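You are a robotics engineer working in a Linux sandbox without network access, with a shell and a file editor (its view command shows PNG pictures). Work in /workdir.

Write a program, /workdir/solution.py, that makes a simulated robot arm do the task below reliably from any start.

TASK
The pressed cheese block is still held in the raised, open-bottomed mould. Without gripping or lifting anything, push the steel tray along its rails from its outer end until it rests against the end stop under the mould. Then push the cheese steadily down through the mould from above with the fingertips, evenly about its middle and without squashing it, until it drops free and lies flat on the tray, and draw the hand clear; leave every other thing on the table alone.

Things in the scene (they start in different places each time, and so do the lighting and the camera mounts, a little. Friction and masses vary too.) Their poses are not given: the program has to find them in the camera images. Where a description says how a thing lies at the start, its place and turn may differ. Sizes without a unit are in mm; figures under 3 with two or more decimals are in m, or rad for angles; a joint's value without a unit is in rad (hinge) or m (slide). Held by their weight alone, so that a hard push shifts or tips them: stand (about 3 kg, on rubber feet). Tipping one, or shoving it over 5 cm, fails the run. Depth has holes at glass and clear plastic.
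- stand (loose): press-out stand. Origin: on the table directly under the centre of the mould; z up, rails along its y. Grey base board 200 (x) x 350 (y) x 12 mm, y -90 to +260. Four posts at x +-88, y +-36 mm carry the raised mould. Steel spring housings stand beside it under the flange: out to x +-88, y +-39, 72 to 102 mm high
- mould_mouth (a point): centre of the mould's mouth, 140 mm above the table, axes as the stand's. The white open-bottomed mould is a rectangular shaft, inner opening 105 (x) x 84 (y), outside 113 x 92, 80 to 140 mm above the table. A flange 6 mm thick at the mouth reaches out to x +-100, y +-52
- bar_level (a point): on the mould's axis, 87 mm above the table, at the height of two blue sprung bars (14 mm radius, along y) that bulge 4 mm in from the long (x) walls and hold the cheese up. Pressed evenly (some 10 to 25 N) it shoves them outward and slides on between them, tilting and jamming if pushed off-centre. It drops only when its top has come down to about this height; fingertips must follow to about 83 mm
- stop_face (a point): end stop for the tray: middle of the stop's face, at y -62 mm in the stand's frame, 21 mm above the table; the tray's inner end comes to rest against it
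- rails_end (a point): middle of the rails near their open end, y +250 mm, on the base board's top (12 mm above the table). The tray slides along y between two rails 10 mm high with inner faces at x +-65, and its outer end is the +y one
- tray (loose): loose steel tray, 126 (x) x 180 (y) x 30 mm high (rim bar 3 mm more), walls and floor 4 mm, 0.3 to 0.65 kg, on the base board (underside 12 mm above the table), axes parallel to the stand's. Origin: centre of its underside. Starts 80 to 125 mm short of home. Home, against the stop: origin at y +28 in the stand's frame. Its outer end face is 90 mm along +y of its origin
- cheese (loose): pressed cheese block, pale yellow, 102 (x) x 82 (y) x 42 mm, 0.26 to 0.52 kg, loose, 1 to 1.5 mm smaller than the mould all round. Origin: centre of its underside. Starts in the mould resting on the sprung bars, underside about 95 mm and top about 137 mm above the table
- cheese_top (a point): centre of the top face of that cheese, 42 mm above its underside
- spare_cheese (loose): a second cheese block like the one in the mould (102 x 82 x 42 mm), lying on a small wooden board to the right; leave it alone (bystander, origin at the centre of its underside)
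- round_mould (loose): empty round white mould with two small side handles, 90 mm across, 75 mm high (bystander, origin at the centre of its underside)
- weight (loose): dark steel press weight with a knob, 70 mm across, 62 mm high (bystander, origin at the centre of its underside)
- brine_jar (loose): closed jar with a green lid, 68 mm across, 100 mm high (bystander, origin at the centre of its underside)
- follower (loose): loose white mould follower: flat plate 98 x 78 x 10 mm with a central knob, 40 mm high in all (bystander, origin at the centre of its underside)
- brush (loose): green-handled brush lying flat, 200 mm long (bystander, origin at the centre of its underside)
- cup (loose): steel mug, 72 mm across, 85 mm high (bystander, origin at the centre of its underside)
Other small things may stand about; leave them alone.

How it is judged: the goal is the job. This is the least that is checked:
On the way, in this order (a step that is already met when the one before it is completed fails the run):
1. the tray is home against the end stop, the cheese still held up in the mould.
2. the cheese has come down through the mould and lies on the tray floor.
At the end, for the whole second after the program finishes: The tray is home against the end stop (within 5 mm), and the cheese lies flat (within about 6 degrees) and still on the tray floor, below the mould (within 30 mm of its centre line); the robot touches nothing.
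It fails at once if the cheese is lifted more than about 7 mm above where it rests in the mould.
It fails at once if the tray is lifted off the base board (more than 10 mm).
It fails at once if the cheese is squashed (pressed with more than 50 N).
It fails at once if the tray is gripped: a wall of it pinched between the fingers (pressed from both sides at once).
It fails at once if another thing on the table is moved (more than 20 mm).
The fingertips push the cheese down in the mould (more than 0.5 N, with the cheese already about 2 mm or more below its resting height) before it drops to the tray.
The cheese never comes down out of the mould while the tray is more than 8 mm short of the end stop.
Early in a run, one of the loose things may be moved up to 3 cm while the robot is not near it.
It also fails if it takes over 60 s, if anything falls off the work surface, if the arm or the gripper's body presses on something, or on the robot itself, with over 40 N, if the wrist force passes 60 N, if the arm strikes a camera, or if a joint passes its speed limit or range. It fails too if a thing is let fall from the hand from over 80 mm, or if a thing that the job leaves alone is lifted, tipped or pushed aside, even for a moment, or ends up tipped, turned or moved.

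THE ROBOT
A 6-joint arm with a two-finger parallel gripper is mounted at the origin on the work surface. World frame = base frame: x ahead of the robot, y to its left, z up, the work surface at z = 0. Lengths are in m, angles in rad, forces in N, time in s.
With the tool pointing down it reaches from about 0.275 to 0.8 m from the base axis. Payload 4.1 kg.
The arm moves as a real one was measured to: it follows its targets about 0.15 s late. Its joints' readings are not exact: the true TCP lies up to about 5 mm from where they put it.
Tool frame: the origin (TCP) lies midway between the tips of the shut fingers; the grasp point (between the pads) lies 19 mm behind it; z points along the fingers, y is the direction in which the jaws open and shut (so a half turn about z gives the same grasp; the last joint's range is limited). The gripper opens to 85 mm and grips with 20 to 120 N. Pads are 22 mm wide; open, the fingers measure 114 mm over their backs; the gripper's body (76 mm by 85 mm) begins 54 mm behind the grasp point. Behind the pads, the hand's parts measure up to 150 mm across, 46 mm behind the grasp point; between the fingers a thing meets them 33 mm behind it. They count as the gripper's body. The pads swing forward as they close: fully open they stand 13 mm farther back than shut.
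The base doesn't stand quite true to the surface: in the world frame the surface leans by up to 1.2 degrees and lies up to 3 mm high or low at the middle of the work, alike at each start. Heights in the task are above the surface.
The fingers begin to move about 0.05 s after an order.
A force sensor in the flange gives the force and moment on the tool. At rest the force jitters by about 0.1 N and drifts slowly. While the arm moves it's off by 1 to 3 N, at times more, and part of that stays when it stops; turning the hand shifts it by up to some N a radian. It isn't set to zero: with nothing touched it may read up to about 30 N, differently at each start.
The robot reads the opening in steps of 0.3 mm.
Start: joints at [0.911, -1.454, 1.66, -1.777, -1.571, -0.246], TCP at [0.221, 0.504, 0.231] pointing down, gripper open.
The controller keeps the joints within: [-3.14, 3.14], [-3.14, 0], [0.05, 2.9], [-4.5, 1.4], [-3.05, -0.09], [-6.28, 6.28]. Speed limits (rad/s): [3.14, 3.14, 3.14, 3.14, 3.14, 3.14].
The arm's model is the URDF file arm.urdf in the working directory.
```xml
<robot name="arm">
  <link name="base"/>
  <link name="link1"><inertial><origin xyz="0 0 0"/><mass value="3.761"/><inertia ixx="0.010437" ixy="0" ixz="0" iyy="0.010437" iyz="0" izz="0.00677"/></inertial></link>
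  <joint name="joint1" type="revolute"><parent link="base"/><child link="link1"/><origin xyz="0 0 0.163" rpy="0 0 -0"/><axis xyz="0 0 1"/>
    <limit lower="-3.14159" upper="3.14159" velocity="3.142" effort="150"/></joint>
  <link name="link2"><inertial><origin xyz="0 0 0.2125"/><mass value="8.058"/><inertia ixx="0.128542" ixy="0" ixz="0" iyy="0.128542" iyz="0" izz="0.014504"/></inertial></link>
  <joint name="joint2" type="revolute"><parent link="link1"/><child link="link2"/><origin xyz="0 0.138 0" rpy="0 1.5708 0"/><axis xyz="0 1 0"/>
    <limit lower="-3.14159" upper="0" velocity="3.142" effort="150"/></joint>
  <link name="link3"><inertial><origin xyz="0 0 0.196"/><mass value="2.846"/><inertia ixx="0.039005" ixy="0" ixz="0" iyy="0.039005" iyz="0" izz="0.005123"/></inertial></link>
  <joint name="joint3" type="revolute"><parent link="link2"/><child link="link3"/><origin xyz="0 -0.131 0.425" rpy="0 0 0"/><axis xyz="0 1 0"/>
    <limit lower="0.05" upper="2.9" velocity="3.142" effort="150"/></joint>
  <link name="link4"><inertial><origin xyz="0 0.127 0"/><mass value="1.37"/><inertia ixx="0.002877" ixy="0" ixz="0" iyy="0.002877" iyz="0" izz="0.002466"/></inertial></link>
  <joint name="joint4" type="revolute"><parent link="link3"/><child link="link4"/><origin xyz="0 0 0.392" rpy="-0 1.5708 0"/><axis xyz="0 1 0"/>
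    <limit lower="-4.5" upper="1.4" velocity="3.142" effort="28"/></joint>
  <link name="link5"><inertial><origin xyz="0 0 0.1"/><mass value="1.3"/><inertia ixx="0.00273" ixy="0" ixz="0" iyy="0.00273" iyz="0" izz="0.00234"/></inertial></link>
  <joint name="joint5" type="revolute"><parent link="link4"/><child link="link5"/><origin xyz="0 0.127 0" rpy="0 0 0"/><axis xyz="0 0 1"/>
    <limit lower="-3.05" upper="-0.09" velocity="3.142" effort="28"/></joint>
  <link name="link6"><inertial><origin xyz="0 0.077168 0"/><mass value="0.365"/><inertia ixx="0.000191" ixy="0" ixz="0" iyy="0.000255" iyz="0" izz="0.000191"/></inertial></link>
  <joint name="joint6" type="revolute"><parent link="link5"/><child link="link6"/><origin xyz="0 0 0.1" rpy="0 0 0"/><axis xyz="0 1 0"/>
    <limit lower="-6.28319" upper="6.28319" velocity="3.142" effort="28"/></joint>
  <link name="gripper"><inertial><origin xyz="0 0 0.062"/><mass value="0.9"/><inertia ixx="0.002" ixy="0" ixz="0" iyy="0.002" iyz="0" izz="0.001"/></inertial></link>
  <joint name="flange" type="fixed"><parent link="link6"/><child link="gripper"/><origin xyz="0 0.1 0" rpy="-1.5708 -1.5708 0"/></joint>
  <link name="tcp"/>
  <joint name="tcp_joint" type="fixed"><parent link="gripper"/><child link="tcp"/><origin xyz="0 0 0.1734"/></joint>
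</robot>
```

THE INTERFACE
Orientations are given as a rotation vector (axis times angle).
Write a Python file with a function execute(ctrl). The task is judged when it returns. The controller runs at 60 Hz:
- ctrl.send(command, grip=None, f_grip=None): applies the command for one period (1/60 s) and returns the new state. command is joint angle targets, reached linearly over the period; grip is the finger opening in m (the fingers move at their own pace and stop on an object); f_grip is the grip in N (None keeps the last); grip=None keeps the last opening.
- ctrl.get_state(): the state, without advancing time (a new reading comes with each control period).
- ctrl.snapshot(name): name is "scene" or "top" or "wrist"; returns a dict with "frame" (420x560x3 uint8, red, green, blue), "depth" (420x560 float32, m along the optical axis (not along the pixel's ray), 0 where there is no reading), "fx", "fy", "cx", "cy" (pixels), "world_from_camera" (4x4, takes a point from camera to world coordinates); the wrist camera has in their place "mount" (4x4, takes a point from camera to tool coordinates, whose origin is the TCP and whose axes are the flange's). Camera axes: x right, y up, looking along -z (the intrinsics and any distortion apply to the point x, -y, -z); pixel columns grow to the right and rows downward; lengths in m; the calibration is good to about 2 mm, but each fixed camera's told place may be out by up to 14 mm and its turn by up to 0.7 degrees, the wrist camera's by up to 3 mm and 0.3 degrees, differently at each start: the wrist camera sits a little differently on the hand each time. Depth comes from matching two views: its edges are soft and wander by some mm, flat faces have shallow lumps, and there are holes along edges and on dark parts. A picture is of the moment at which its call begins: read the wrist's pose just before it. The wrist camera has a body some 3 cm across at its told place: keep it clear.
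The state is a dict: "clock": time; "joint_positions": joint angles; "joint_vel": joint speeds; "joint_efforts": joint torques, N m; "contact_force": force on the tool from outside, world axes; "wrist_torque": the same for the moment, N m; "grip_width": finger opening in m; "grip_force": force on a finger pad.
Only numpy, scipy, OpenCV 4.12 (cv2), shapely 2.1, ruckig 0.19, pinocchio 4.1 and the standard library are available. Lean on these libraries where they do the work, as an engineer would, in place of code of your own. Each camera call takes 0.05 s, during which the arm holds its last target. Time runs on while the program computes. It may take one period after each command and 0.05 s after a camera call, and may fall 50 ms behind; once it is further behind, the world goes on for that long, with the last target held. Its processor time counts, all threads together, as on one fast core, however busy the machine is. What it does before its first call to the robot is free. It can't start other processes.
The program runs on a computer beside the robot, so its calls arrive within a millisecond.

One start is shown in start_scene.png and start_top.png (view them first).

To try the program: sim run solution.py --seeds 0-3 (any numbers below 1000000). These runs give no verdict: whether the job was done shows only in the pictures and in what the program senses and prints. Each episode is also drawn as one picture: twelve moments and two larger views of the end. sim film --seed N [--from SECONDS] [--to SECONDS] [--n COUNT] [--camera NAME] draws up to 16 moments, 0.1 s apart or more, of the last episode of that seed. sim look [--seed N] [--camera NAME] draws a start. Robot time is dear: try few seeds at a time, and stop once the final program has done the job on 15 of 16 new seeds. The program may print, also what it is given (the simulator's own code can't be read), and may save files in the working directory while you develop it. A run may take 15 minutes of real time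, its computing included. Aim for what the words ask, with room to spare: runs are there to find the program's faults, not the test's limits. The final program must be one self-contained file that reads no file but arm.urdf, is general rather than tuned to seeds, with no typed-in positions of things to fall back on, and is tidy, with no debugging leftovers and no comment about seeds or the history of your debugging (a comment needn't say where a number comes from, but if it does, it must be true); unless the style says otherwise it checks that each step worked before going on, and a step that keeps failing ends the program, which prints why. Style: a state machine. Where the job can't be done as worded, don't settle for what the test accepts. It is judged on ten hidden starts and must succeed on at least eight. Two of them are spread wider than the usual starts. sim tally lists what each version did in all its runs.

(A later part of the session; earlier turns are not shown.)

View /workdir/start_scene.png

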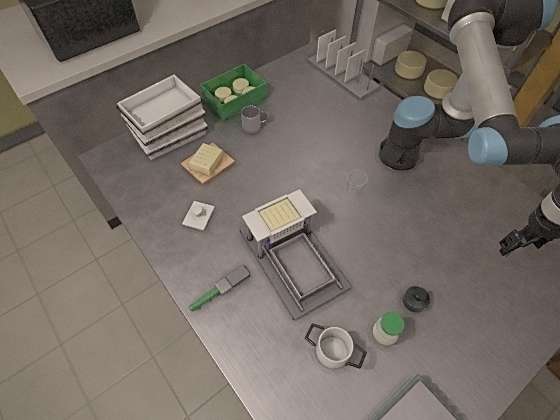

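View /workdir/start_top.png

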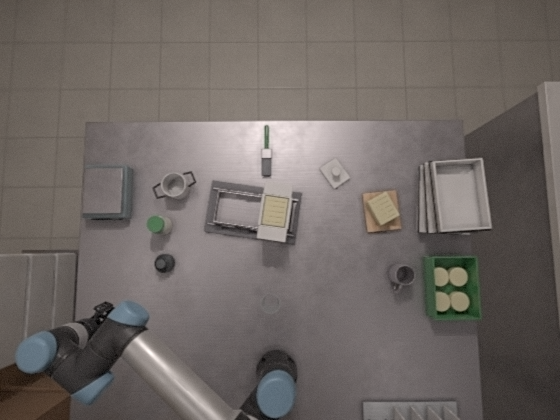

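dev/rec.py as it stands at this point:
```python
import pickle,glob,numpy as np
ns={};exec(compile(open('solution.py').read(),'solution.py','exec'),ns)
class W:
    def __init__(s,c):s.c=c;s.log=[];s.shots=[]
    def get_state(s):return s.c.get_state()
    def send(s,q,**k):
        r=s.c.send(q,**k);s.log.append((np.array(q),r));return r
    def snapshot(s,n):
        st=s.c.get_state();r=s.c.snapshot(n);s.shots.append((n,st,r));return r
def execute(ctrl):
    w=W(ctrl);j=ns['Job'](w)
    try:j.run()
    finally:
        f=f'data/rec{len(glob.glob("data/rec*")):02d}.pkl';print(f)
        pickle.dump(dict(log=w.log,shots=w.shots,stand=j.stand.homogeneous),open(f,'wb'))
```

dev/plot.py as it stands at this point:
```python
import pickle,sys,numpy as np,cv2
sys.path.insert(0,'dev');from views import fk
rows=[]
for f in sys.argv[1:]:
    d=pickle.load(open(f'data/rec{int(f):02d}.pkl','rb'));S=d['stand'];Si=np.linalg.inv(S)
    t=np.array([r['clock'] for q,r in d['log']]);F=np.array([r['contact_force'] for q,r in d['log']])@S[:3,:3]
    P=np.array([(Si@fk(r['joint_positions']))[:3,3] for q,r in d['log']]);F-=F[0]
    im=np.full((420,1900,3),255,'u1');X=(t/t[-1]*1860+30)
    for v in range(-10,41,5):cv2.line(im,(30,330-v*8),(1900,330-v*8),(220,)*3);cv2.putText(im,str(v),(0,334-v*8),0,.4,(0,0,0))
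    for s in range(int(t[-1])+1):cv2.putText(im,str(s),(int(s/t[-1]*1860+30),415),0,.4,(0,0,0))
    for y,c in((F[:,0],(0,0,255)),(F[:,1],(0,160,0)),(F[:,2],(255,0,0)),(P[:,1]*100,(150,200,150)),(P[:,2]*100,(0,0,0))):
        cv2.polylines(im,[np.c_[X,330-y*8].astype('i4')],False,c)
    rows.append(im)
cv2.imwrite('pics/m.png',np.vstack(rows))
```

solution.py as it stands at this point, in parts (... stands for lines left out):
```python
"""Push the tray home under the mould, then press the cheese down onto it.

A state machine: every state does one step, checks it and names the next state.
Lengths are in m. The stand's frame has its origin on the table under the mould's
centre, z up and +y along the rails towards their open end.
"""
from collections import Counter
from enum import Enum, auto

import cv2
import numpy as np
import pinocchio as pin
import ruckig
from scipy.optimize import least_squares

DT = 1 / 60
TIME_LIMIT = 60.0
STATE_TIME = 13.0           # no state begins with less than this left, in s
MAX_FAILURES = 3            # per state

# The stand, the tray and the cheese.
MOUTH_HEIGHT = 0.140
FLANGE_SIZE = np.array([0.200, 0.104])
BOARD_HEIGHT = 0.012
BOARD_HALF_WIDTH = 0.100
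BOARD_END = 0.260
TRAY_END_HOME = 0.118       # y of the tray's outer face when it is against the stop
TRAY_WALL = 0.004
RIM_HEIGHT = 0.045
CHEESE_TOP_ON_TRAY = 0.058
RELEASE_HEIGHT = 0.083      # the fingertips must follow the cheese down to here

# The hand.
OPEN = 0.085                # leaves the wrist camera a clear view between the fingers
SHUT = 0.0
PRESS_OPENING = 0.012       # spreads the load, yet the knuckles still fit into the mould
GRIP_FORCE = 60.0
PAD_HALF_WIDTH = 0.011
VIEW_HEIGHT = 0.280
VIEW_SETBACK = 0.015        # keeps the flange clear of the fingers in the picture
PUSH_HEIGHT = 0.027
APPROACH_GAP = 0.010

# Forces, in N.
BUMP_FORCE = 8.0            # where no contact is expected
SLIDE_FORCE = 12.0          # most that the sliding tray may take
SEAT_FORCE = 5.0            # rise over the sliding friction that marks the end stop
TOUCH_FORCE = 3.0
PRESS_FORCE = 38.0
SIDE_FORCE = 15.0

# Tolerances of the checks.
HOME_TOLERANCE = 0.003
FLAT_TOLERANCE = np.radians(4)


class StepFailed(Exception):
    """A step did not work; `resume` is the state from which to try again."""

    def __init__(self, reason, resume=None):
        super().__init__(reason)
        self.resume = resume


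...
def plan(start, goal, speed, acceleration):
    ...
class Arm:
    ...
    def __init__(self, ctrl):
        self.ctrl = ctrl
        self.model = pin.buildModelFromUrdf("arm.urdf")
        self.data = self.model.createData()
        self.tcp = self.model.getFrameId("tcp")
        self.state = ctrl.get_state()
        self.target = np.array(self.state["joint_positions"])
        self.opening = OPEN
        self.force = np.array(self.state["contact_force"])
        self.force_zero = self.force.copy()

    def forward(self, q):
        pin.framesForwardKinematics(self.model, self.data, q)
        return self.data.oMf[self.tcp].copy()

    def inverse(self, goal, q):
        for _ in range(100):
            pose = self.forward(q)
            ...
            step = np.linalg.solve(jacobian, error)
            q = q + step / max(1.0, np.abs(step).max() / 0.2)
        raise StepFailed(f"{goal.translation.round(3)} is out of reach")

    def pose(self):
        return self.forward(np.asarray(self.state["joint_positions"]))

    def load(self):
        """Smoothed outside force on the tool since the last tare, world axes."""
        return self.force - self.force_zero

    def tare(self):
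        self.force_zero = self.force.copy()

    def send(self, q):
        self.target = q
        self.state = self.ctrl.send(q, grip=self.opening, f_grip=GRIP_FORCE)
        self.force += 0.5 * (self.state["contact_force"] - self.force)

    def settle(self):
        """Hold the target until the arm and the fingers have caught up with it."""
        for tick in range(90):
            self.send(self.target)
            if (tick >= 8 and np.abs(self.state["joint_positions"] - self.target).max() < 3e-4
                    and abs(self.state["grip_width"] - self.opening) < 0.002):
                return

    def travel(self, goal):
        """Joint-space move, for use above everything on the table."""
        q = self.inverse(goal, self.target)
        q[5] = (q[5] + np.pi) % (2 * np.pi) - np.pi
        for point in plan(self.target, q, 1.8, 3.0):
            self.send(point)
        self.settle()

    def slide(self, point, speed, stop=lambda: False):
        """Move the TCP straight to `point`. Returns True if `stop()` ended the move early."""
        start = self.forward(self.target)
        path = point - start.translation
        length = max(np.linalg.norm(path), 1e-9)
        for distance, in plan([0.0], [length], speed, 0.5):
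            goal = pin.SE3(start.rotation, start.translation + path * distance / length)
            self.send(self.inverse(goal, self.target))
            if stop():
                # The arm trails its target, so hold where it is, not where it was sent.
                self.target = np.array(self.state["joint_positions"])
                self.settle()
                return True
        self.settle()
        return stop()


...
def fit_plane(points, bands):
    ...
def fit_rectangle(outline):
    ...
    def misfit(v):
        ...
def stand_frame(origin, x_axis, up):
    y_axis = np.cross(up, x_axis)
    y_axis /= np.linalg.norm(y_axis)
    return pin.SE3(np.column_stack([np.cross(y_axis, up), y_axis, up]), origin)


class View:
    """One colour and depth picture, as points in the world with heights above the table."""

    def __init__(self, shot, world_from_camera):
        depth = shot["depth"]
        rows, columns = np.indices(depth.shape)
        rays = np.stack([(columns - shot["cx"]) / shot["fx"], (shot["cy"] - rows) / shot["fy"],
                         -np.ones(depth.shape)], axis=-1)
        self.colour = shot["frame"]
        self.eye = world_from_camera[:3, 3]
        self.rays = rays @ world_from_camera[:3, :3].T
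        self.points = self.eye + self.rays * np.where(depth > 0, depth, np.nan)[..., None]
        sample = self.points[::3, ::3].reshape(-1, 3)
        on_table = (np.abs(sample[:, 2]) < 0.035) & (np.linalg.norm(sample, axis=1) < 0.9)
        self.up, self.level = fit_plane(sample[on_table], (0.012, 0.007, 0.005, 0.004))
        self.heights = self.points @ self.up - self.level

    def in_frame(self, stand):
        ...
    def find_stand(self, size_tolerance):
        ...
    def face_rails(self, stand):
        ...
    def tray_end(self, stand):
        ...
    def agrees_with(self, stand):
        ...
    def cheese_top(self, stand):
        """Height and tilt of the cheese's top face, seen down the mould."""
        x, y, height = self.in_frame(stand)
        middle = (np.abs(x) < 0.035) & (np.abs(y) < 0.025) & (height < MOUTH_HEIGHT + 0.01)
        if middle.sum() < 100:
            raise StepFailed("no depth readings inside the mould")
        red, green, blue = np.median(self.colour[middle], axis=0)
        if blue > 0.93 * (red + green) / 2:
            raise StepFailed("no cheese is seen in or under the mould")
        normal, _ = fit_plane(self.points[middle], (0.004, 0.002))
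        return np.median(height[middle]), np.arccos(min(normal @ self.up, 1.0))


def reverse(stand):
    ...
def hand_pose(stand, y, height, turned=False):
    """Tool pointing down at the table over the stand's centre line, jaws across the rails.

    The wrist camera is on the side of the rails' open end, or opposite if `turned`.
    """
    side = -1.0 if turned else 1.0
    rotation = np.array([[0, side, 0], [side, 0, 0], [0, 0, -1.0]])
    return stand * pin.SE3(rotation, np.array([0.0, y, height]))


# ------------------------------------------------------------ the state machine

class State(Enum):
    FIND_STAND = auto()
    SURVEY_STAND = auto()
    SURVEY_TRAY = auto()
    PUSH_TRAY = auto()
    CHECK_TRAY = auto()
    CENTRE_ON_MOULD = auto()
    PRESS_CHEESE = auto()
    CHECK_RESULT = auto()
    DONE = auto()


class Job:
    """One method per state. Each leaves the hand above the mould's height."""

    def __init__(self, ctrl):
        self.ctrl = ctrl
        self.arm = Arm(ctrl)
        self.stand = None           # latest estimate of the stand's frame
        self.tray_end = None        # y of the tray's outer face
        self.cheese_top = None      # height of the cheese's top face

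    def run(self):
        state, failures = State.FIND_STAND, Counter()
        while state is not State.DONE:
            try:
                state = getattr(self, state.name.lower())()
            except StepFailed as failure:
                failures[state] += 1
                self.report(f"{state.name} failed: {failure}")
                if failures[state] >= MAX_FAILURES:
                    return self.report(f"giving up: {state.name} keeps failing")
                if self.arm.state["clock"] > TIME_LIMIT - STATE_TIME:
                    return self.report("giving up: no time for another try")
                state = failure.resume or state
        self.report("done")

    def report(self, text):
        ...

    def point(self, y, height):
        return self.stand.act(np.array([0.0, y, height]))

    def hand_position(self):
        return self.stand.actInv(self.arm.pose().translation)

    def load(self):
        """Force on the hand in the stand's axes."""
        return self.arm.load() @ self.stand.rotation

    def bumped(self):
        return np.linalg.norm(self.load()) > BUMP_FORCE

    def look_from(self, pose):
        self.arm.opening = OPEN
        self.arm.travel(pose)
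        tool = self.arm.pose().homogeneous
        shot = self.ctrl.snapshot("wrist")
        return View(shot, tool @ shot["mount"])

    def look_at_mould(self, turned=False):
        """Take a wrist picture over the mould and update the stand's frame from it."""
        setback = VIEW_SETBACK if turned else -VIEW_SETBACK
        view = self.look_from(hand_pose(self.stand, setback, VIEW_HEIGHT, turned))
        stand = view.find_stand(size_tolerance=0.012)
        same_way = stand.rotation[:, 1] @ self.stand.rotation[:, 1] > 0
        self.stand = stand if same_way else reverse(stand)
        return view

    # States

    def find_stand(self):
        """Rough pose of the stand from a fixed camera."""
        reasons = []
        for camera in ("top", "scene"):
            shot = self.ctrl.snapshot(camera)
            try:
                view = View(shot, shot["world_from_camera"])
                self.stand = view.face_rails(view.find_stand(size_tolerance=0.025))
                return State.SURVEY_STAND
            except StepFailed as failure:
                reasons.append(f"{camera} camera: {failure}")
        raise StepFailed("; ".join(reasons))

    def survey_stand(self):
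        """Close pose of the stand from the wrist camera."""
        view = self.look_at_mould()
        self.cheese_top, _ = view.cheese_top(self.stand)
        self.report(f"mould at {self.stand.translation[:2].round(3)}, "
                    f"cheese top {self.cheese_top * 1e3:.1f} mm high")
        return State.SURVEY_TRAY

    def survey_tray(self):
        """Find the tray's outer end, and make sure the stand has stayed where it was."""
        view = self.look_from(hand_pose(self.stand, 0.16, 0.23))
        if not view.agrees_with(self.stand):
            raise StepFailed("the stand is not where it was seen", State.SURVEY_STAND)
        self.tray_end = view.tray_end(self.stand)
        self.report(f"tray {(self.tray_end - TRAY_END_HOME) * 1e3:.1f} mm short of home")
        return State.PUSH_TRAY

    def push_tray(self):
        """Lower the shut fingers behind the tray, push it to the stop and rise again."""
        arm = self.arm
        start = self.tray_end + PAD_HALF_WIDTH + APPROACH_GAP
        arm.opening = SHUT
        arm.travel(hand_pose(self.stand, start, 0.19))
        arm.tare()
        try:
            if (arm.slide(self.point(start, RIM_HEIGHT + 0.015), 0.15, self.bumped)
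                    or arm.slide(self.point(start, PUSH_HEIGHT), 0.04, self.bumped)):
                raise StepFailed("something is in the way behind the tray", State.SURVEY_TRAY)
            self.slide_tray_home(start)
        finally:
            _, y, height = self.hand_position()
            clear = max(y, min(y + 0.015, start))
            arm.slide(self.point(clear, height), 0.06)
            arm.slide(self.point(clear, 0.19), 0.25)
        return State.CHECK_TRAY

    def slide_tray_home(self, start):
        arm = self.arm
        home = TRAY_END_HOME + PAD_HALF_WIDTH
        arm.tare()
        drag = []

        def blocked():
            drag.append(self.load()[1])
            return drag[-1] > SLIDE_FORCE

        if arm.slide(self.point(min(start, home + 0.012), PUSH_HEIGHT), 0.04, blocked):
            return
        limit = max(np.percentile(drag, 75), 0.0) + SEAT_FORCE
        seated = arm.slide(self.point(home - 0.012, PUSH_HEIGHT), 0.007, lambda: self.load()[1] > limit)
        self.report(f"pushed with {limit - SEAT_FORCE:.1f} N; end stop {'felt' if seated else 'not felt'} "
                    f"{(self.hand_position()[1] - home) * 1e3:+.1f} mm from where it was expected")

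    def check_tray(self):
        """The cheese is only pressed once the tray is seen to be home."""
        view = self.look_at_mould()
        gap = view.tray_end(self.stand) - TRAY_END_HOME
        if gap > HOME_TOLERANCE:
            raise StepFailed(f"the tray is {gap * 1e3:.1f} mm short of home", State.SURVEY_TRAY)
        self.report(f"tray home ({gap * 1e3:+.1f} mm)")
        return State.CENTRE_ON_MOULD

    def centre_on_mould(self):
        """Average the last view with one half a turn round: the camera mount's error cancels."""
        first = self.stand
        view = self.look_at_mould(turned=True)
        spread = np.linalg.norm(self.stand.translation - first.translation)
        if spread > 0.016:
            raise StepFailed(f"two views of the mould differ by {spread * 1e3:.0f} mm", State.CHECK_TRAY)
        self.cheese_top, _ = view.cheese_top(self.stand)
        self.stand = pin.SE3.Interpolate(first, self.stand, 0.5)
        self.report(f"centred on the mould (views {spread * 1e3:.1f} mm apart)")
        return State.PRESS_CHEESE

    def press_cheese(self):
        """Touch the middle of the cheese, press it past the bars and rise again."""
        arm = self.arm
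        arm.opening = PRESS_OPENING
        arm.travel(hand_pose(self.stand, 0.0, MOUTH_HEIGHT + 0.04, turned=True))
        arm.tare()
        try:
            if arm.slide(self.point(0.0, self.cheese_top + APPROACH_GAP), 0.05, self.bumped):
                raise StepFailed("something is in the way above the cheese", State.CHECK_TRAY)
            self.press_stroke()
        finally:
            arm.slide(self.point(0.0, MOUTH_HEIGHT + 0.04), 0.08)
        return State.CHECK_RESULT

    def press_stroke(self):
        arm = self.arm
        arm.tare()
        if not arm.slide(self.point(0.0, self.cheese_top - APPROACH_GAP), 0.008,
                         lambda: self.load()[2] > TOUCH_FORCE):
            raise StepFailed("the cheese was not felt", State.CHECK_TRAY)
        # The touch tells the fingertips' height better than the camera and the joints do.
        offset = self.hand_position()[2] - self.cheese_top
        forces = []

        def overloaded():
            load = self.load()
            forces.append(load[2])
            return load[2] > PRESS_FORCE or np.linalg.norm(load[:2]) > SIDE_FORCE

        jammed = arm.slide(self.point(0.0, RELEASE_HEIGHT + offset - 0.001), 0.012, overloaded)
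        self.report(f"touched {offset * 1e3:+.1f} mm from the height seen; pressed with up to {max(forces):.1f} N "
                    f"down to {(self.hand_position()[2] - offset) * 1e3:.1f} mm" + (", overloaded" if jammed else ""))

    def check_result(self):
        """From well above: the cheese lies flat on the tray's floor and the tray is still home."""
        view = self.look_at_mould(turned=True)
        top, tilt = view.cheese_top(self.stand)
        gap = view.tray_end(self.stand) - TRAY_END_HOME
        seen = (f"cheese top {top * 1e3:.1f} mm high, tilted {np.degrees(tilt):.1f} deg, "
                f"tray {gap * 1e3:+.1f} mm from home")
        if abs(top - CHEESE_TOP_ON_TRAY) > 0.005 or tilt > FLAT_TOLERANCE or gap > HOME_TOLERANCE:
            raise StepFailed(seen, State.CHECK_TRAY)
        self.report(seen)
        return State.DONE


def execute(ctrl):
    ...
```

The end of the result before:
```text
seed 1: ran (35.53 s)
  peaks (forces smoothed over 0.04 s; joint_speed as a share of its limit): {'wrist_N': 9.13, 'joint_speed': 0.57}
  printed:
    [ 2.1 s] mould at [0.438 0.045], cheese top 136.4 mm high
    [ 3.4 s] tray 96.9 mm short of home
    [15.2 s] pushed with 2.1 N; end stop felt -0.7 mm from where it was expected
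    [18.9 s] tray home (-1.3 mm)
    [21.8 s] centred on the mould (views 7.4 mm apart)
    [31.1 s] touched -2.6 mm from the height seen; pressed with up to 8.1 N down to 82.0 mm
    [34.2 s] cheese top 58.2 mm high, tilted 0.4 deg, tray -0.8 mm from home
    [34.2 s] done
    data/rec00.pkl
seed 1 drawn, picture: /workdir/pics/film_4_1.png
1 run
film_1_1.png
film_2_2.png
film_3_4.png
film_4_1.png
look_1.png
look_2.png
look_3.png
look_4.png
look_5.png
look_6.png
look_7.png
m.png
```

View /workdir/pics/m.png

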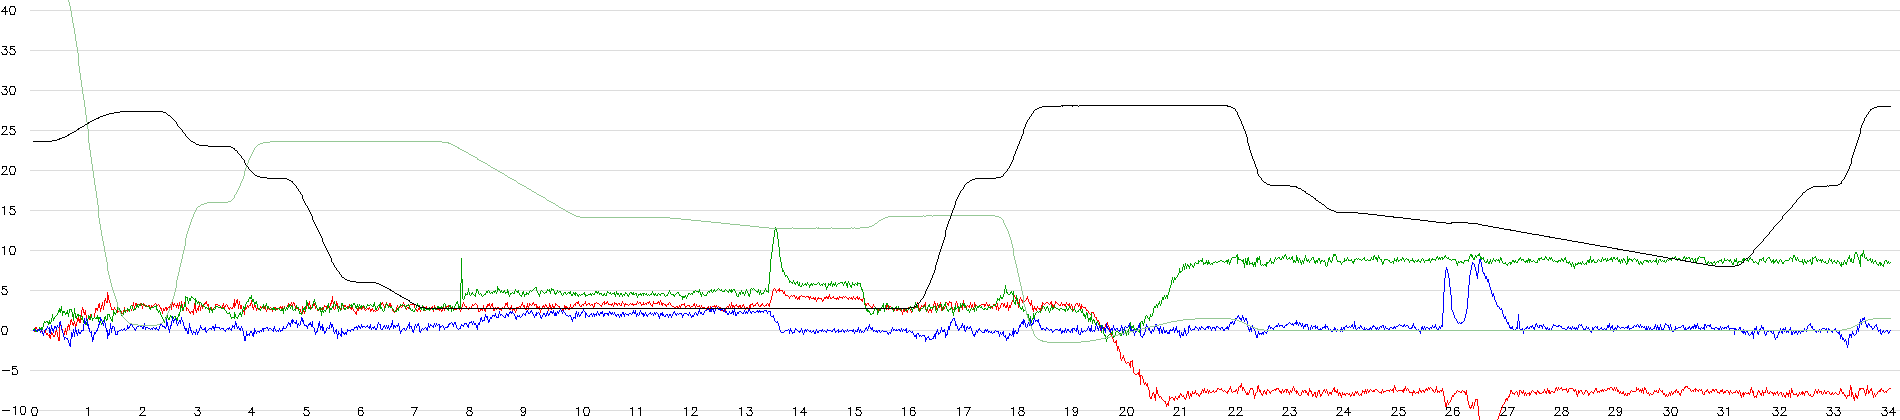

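```bash
cd /workdir; sim film --seed 1 --from 25.7 --to 31.2 --n 16 --camera wrist; sim film --seed 1 --from 25.7 --to 31.2 --n 12 --camera scene; ls -t pics | head -3
```

View /workdir/pics/film_4_1.png

```text
picture: /workdir/pics/part_0_1.png
picture: /workdir/pics/part_1_1.png
part_1_1.png
part_0_1.png
m.png
```

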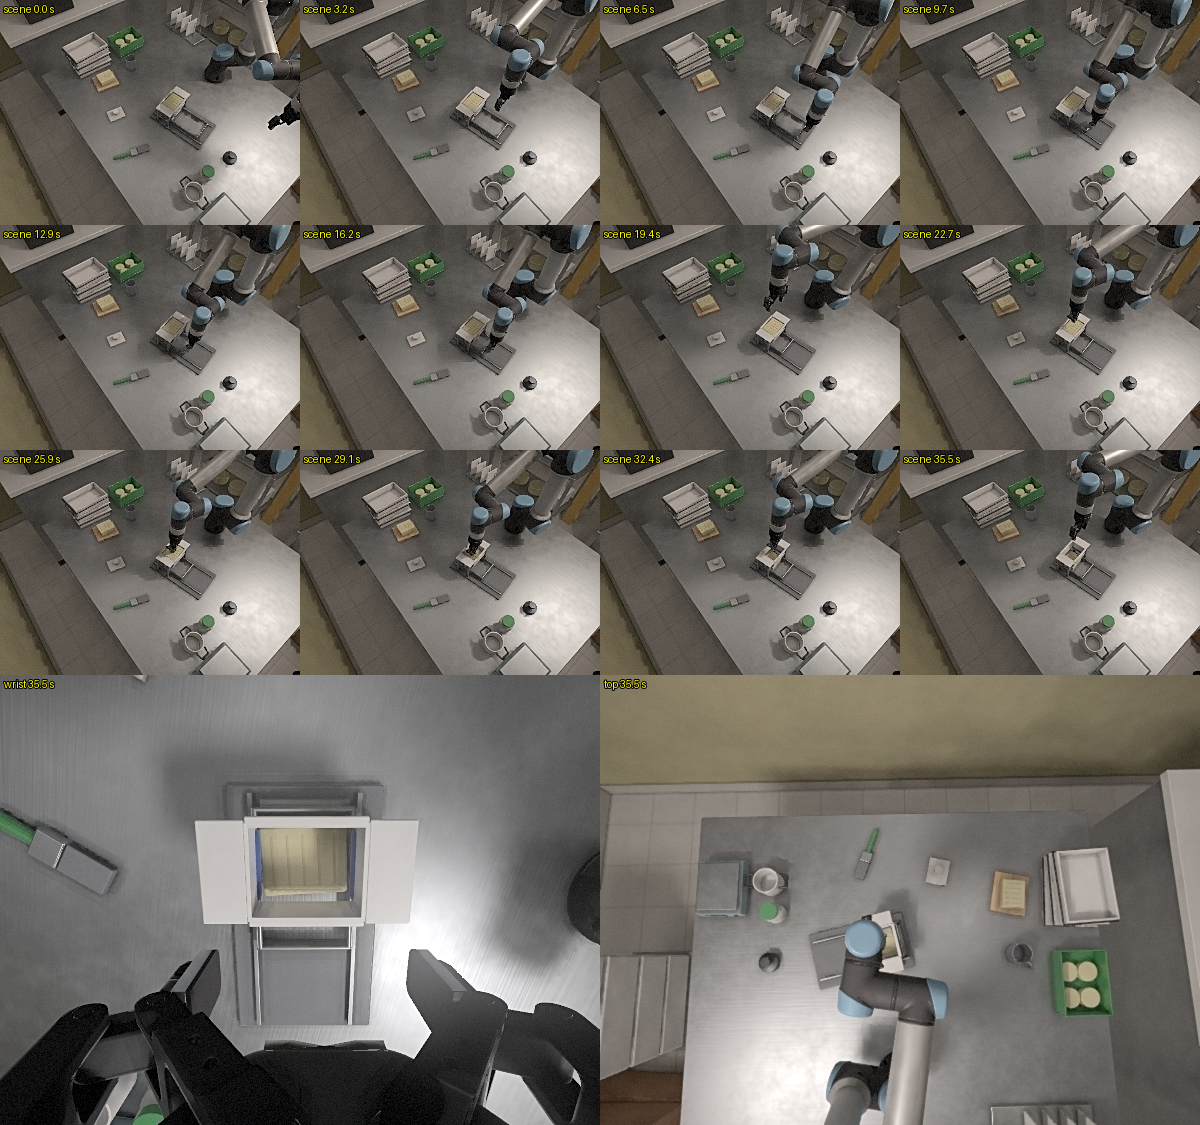

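View /workdir/pics/part_0_1.png

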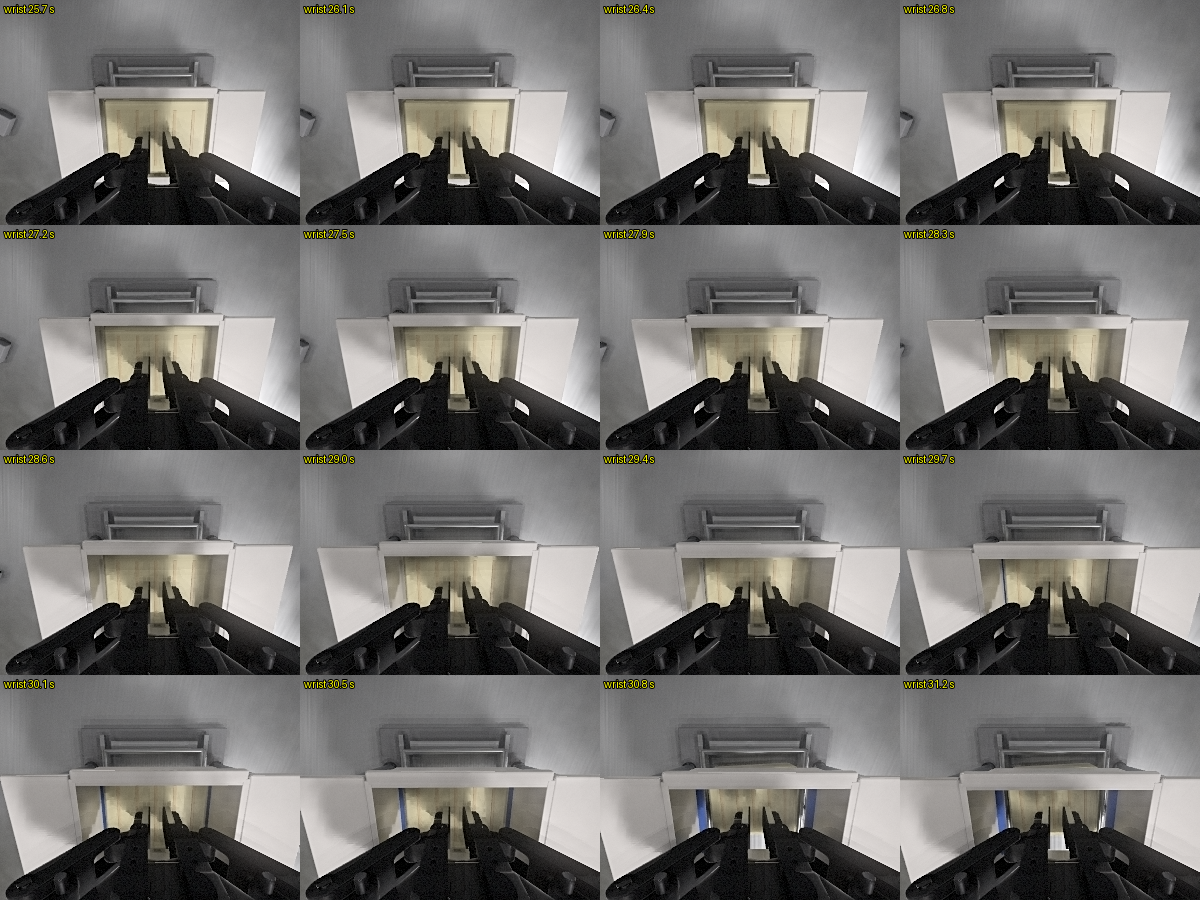

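```bash
cd /workdir; python3 - <<'E'
s=open('solution.py').read()
def R(a,b):
    global s
    assert s.count(a)==1,a
    s=s.replace(a,b)
def B(a,b,new):
    global s
    i=s.index(a);j=s.index(b,i);s=s[:i]+new+s[j:]
R("import Counter\n","import Counter, deque\n")
B("TIME_LIMIT =","MAX_FAILURES","LAST_RETRY_TIME = 45.0      # s; a later try could not finish within the minute allowed\n")
B("SLIDE_FORCE =","TOUCH_FORCE","""SLIDE_FORCE = 12.0          # most that the sliding tray may take
LEAST_DRAG = 3.0            # allowed for the tray's friction even if less is felt
SEAT_FORCE = 4.0            # rise over the tray's friction that marks the end stop
""")
B("PRESS_FORCE =","\n# Tolerances","PRESS_FORCE = 36.0          # well short of squashing the cheese\nSIDE_FORCE = 18.0\n")
R("FLAT_TOLERANCE = np.radians(4)\n","HEIGHT_TOLERANCE = 0.005\nFLAT_TOLERANCE = np.radians(4)\nVIEW_TOLERANCE = 0.016      # between two wrist views half a turn apart\n")
B('    """A step did not work;',"\n\n# ------",'    """A step did not work; the message says why."""\n')
B('        self.force = np.array',"\n    def forward",'''        self.forces = deque([self.state["contact_force"]], maxlen=8)
        self.tare()
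''')
B("    def load(self):\n        \"\"\"Smoothed","    def slide(",'''    def load(self):
        """Outside force on the tool since the last tare, world axes, without single spikes."""
        return np.median(list(self.forces)[-3:], axis=0) - self.force_zero

    def tare(self):
        self.force_zero = np.mean(self.forces, axis=0)

    def send(self, q):
        self.target = q
        self.state = self.ctrl.send(q, grip=self.opening, f_grip=GRIP_FORCE)
        self.forces.append(self.state["contact_force"])

    def settle(self):
        """Hold the target until the arm has caught up with it, or for half a second under load."""
        for tick in range(30):
            self.send(self.target)
            if tick >= 8 and np.abs(self.state["joint_positions"] - self.target).max() < 3e-4:
                return

    def travel(self, goal, opening):
        """Joint-space move, for use above everything on the table, setting the fingers on the way."""
        q = self.inverse(goal, self.target)
        q[5] = (q[5] + np.pi) % (2 * np.pi) - np.pi
        self.opening = opening
        for point in plan(self.target, q, 1.8, 3.0):
            self.send(point)
        for _ in range(10):
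            self.settle()
            if abs(self.state["grip_width"] - opening) < 0.002:
                return
        raise StepFailed("the fingers did not reach their opening")

''')
R('"""One colour and depth picture,','"""One depth picture,')
R('        self.colour = shot["frame"]\n','')
B("        if middle.sum() < 100:","        normal, _","")
R("    DONE = auto()\n",'''    DONE = auto()


RETRY_FROM = {
    State.FIND_STAND: State.FIND_STAND,
    State.SURVEY_STAND: State.FIND_STAND,
    State.SURVEY_TRAY: State.SURVEY_STAND,
    State.PUSH_TRAY: State.SURVEY_STAND,
    State.CHECK_TRAY: State.SURVEY_TRAY,
    State.CENTRE_ON_MOULD: State.CHECK_TRAY,
    State.PRESS_CHEESE: State.CHECK_TRAY,
    State.CHECK_RESULT: State.CHECK_TRAY,
}
''')
R("TIME_LIMIT - STATE_TIME","LAST_RETRY_TIME")
R("failure.resume or state","RETRY_FROM[state]")
R("        self.stand = None ","        self.park = self.arm.pose()\n        self.stand = None ")
R("        self.arm.opening = OPEN\n        self.arm.travel(pose)\n","        self.arm.travel(pose, OPEN)\n")
R('''from a fixed camera."""\n''','''from a fixed camera, with the arm out of the way."""\n        self.arm.travel(self.park, OPEN)\n''')
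B("        view = self.look_at_mould()\n        self.cheese_top","        return State.SURVEY_TRAY",'''        self.look_at_mould()
        self.report(f"mould at {self.stand.translation[:2].round(3)}")
''')
for x in("SURVEY_STAND","SURVEY_TRAY","CHECK_TRAY"): s=s.replace(f", State.{x})",")")
R("        arm.opening = SHUT\n        arm.travel(hand_pose(self.stand, start, 0.19))","        arm.travel(hand_pose(self.stand, start, CLEAR_HEIGHT), SHUT)")
R("self.point(clear, 0.19)","self.point(clear, CLEAR_HEIGHT)")
R("PUSH_HEIGHT = 0.027\n","TRAY_VIEW = (0.160, 0.230)  # y and height from which the tray's outer end is seen\nCLEAR_HEIGHT = 0.185        # from here up the hand may travel freely\nPUSH_HEIGHT = 0.027\n")
R("self.stand, 0.16, 0.23)","self.stand, *TRAY_VIEW)")
B("    def slide_tray_home","    def check_tray",'''    def slide_tray_home(self, start):
        """Slide the tray most of the way, then creep on until the end stop is felt."""
        arm = self.arm
        home = TRAY_END_HOME + PAD_HALF_WIDTH
        drag = []

        def blocked():
            drag.append(self.load()[1])
            return drag[-1] > SLIDE_FORCE

        arm.tare()
        if arm.slide(self.point(min(start, home + APPROACH_GAP), PUSH_HEIGHT), 0.035, blocked):
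            raise StepFailed("the tray is blocked short of the end stop")
        friction = np.percentile(drag, 75)
        limit = max(friction, LEAST_DRAG) + SEAT_FORCE
        if not arm.slide(self.point(home - APPROACH_GAP, PUSH_HEIGHT), 0.007, lambda: self.load()[1] > limit):
            raise StepFailed("the end stop was not felt")
        self.report(f"tray slid with {friction:.1f} N; end stop felt "
                    f"{(self.hand_position()[1] - home) * 1e3:+.1f} mm from where it was expected")

''')
R("spread > 0.016","spread > VIEW_TOLERANCE")
R("        return State.PRESS_CHEESE\n","        return State.PRESS_CHEESE if self.cheese_top > LOWEST_HELD else State.CHECK_RESULT\n")
R("RELEASE_HEIGHT = 0.083      # the fingertips must follow the cheese down to here\n",
  "LOWEST_HELD = 0.075         # a cheese whose top is below this has left the bars\nPRESS_END_HEIGHT = 0.082    # the fingertips follow the cheese down to here\n")
B("    def press_cheese","    def check_result",'''    def press_cheese(self):
        """Bring the fingertips over the middle of the cheese, press it out and rise again."""
        arm = self.arm
        arm.travel(hand_pose(self.stand, 0.0, CLEAR_HEIGHT, turned=True), PRESS_OPENING)
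        arm.tare()
        try:
            if arm.slide(self.point(0.0, self.cheese_top + APPROACH_GAP), 0.05, self.bumped):
                raise StepFailed("something is in the way above the cheese")
            self.press_stroke()
        finally:
            arm.slide(self.point(0.0, CLEAR_HEIGHT), 0.08)
        return State.CHECK_RESULT

    def press_stroke(self):
        """One steady stroke down past the bars.

        It ends by depth, as the cheese may slide between the bars with next to no force.
        The first touch corrects the height error of the camera and the joints.
        """
        correction, peak, jammed = None, 0.0, False

        def depth_reached():
            return self.hand_position()[2] - (correction or 0.0) <= PRESS_END_HEIGHT

        def finished():
            nonlocal correction, peak, jammed
            load = self.load()
            above_cheese = self.hand_position()[2] - self.cheese_top
            if correction is None and load[2] > TOUCH_FORCE and abs(above_cheese) < HEIGHT_ERROR:
                correction = above_cheese
            peak = max(peak, load[2])
            jammed = load[2] > PRESS_FORCE or np.linalg.norm(load[:2]) > SIDE_FORCE
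            return jammed or depth_reached()

        self.arm.tare()
        self.arm.slide(self.point(0.0, PRESS_END_HEIGHT - HEIGHT_ERROR), 0.010, finished)
        if jammed:
            raise StepFailed(f"jammed {self.hand_position()[2] * 1e3:.0f} mm above the table at {peak:.0f} N")
        touch = "not felt" if correction is None else f"felt {correction * 1e3:+.1f} mm from where it was seen"
        self.report(f"pressed with up to {peak:.1f} N; the cheese's top was {touch}")

''')
R("APPROACH_GAP = 0.010\n","APPROACH_GAP = 0.010\nHEIGHT_ERROR = 0.007        # most that a height seen by the wrist camera may be out\n")
R("> 0.005 or tilt","> HEIGHT_TOLERANCE or tilt")
open('solution.py','w').write(s)
E
sim run dev/rec.py --seeds 2-5; python3 dev/plot.py 1 2 3 4
```

View /workdir/pics/m.png

```text
seed 2: ran (33.7 s, 0.05 s of it while the program computed)
  peaks (forces smoothed over 0.04 s; joint_speed as a share of its limit): {'wrist_N': 9.5, 'joint_speed': 0.57}
  printed:
    [ 2.2 s] mould at [ 0.579 -0.14 ]
    [ 3.4 s] tray 111.3 mm short of home
    [13.2 s] tray slid with 1.5 N; end stop felt +0.1 mm from where it was expected
    [16.8 s] tray home (-1.7 mm)
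    [19.7 s] centred on the mould (views 2.0 mm apart)
    [29.2 s] pressed with up to 8.6 N; the cheese's top was felt -2.1 mm from where it was seen
    [32.3 s] cheese top 58.2 mm high, tilted 0.3 deg, tray -0.6 mm from home
    [32.3 s] done
    data/rec02.pkl
seed 3: ran (34.73 s)
  peaks (forces smoothed over 0.04 s; joint_speed as a share of its limit): {'wrist_N': 8.96, 'joint_speed': 0.57}
  printed:
    [ 2.3 s] mould at [ 0.515 -0.021]
    [ 3.6 s] tray 117.5 mm short of home
    [14.1 s] tray slid with 2.0 N; end stop felt -2.0 mm from where it was expected
    [17.6 s] tray home (-1.4 mm)
    [20.6 s] centred on the mould (views 4.2 mm apart)
    [30.3 s] pressed with up to 7.8 N; the cheese's top was felt -3.3 mm from where it was seen
    [33.4 s] cheese top 58.3 mm high, tilted 0.2 deg, tray -0.6 mm from home
    [33.4 s] done
    data/rec04.pkl
seed 4: ran (33.12 s)
  peaks (forces smoothed over 0.04 s; joint_speed as a share of its limit): {'wrist_N': 8.59, 'joint_speed': 0.57}
  printed:
    [ 2.1 s] mould at [0.566 0.036]
    [ 3.4 s] tray 95.9 mm short of home
    [13.0 s] tray slid with 1.6 N; end stop felt -2.0 mm from where it was expected
    [16.5 s] tray home (-1.2 mm)
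    [19.4 s] centred on the mould (views 3.8 mm apart)
    [28.7 s] pressed with up to 7.7 N; the cheese's top was felt +0.7 mm from where it was seen
    [31.8 s] cheese top 58.3 mm high, tilted 0.1 deg, tray -0.7 mm from home
    [31.8 s] done
    data/rec01.pkl
seed 5: ran (33.57 s)
  peaks (forces smoothed over 0.04 s; joint_speed as a share of its limit): {'wrist_N': 8.54, 'joint_speed': 0.57}
  printed:
    [ 2.2 s] mould at [ 0.617 -0.074]
    [ 3.4 s] tray 95.8 mm short of home
    [13.3 s] tray slid with 2.0 N; end stop felt -4.0 mm from where it was expected
    [16.8 s] tray home (-1.6 mm)
    [19.8 s] centred on the mould (views 6.1 mm apart)
    [29.2 s] pressed with up to 7.8 N; the cheese's top was felt -0.6 mm from where it was seen
    [32.2 s] cheese top 58.3 mm high, tilted 0.1 deg, tray -0.9 mm from home
    [32.2 s] done
    data/rec03.pkl
seed 2 drawn, picture: /workdir/pics/film_8_2.png
seed 3 drawn, picture: /workdir/pics/film_8_3.png
seed 4 drawn, picture: /workdir/pics/film_8_4.png
seed 5 drawn, picture: /workdir/pics/film_8_5.png
4 run
```

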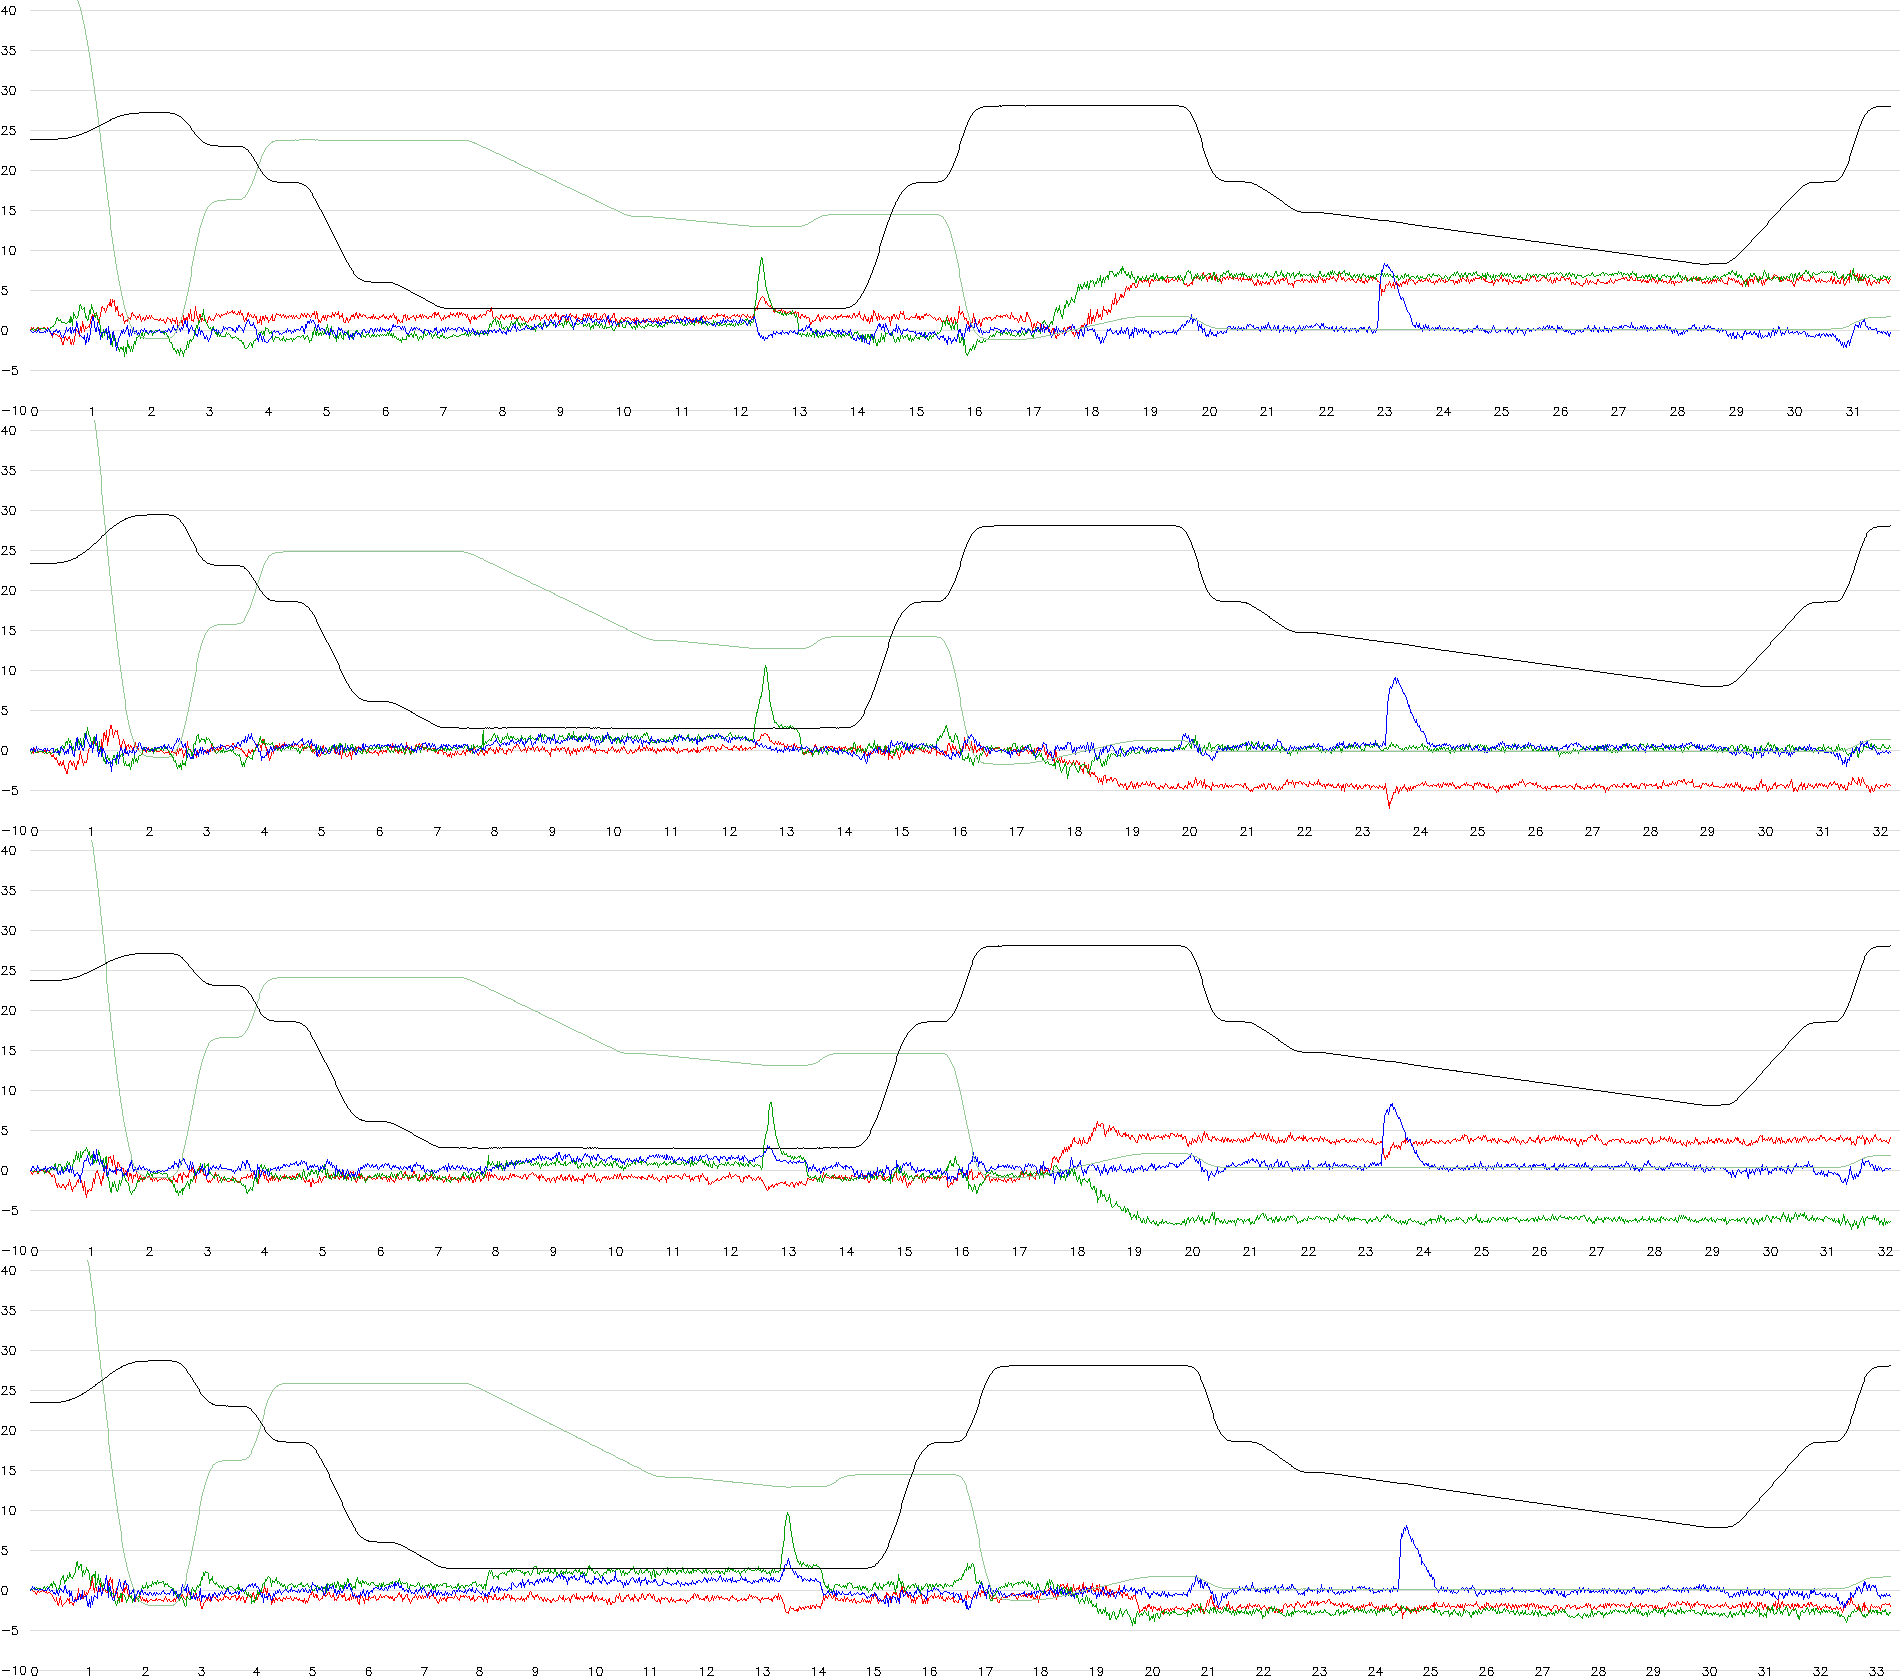

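```bash
cd /workdir; python3 - <<'E'
s=open('solution.py').read()
s=s.replace("self.point(home - APPROACH_GAP, PUSH_HEIGHT), 0.007,","self.point(home - OVERTRAVEL, PUSH_HEIGHT), 0.007,")
s=s.replace("APPROACH_GAP = 0.010\n","APPROACH_GAP = 0.010\nOVERTRAVEL = 0.016          # how far past its expected place the end stop is sought\n")
open('solution.py','w').write(s)
E
cat > dev/gap.py <<'E'
import numpy as np, pinocchio as pin
ns={};exec(compile(open('solution.py').read(),'solution.py','exec'),ns)
class J(ns['Job']):
    def find_stand(s):
        r=super().find_stand();s.stand=s.stand*pin.SE3(np.eye(3),np.array([.02,-.03,0]));return r
    def press_stroke(s):
        s.shots=[];send=s.arm.send;n=[0]
        def f(q):
            send(q);n[0]+=1
            if n[0]%25==0:s.shots.append((s.arm.pose().homogeneous,s.load()[2],s.ctrl.snapshot('wrist')))
        s.arm.send=f
        try:super().press_stroke()
        finally:s.arm.send=send
def execute(ctrl):
    j=J(ctrl);j.run();Si=j.stand.inverse().homogeneous
    for T,f,s in j.shots:
        v,u=np.mgrid[:420,:560];z=s['depth'];C=Si@T@s['mount']
        P=np.stack([(u-s['cx'])/s['fx']*z,-(v-s['cy'])/s['fy']*z,-z],-1)@C[:3,:3].T+C[:3,3]
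        o=[np.median(P[(z>0)&(v<235)&(abs(P[...,0]-x)<.01)&(abs(P[...,1]+.022)<.008),2])*1e3 for x in(-.028,.028)]
        t=(Si@T)[2,3]*1e3;print(f'tip {t:.1f} cheese L {o[0]:.1f} R {o[1]:.1f} gap {t-np.mean(o):.1f} F {f:.1f}')
E
cat > dev/fault.py <<'E'
import numpy as np, pinocchio as pin
ns={};exec(compile(open('solution.py').read(),'solution.py','exec'),ns)
class J(ns['Job']):
    a=b=True
    def survey_stand(s):
        r=super().survey_stand()
        if s.a:s.a=False;s.stand=s.stand*pin.SE3(np.eye(3),np.array([.0,.02,0]))
        return r
    def press_stroke(s):
        if s.b:
            s.b=False;s.arm.slide(s.point(0,.115),.01);raise ns['StepFailed']('injected jam')
        super().press_stroke()
def execute(ctrl):J(ctrl).run()
E
sim run dev/gap.py --seeds 6; sim run dev/fault.py --seeds 7
```

```text
seed 6: ran (34.93 s, 0.18 s of it while the program computed)
  peaks (forces smoothed over 0.04 s; joint_speed as a share of its limit): {'wrist_N': 9.85, 'joint_speed': 0.57}
  printed:
    [ 2.4 s] mould at [ 0.63  -0.189]
    [ 3.6 s] tray 108.2 mm short of home
    [13.4 s] tray slid with 1.6 N; end stop felt -1.1 mm from where it was expected
    [17.0 s] tray home (-0.7 mm)
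    [19.9 s] centred on the mould (views 1.9 mm apart)
    [30.4 s] pressed with up to 8.9 N; the cheese's top was felt -2.5 mm from where it was seen
    [33.4 s] cheese top 58.5 mm high, tilted 0.2 deg, tray +0.0 mm from home
    [33.4 s] done
    tip 145.4 cheese L 137.9 R 137.9 gap 7.4 F -0.7
    tip 141.2 cheese L 137.9 R 137.9 gap 3.3 F -0.0
    tip 137.0 cheese L 138.0 R 138.0 gap -1.0 F -0.1
    tip 133.8 cheese L 135.7 R 137.1 gap -2.6 F 8.2
    tip 129.0 cheese L 130.2 R 132.6 gap -2.4 F 4.0
    tip 124.6 cheese L 127.4 R 127.5 gap -2.8 F 1.3
    tip 120.5 cheese L 123.2 R 123.3 gap -2.8 F 0.8
    tip 116.3 cheese L 119.1 R 119.1 gap -2.8 F 1.0
    tip 112.2 cheese L 115.0 R 115.0 gap -2.8 F 0.8
    tip 108.0 cheese L 110.8 R 110.7 gap -2.8 F 1.1
    tip 103.8 cheese L 106.6 R 106.6 gap -2.8 F 1.3
    tip 99.7 cheese L 102.5 R 102.4 gap -2.8 F 0.7
    tip 95.5 cheese L 98.3 R 98.3 gap -2.8 F 0.9
    tip 91.3 cheese L 94.1 R 94.1 gap -2.8 F 1.0
    tip 87.1 cheese L 90.0 R 90.0 gap -2.8 F 1.0
    tip 82.9 cheese L 59.5 R 59.5 gap 23.3 F -0.3
    tip 78.9 cheese L 59.7 R 59.6 gap 19.3 F -0.8
seed 6 drawn, picture: /workdir/pics/film_9_6.png
1 run
seed 7: ran (48.57 s)
  peaks (forces smoothed over 0.04 s; joint_speed as a share of its limit): {'wrist_N': 9.18, 'joint_speed': 0.57}
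  printed:
    [ 2.3 s] mould at [ 0.494 -0.075]
    [ 3.6 s] SURVEY_TRAY failed: the stand is not where it was seen
    [ 4.9 s] mould at [ 0.494 -0.075]
    [ 6.1 s] tray 118.4 mm short of home
    [16.4 s] tray slid with 1.6 N; end stop felt -1.1 mm from where it was expected
    [20.1 s] tray home (-1.4 mm)
    [23.0 s] centred on the mould (views 3.8 mm apart)
    [30.4 s] PRESS_CHEESE failed: injected jam
    [33.3 s] tray home (-1.1 mm)
    [36.3 s] centred on the mould (views 3.5 mm apart)
    [44.2 s] pressed with up to 1.4 N; the cheese's top was not felt
    [47.2 s] cheese top 58.3 mm high, tilted 0.2 deg, tray -0.6 mm from home
    [47.2 s] done
seed 7 drawn, picture: /workdir/pics/film_10_7.png
1 run
```

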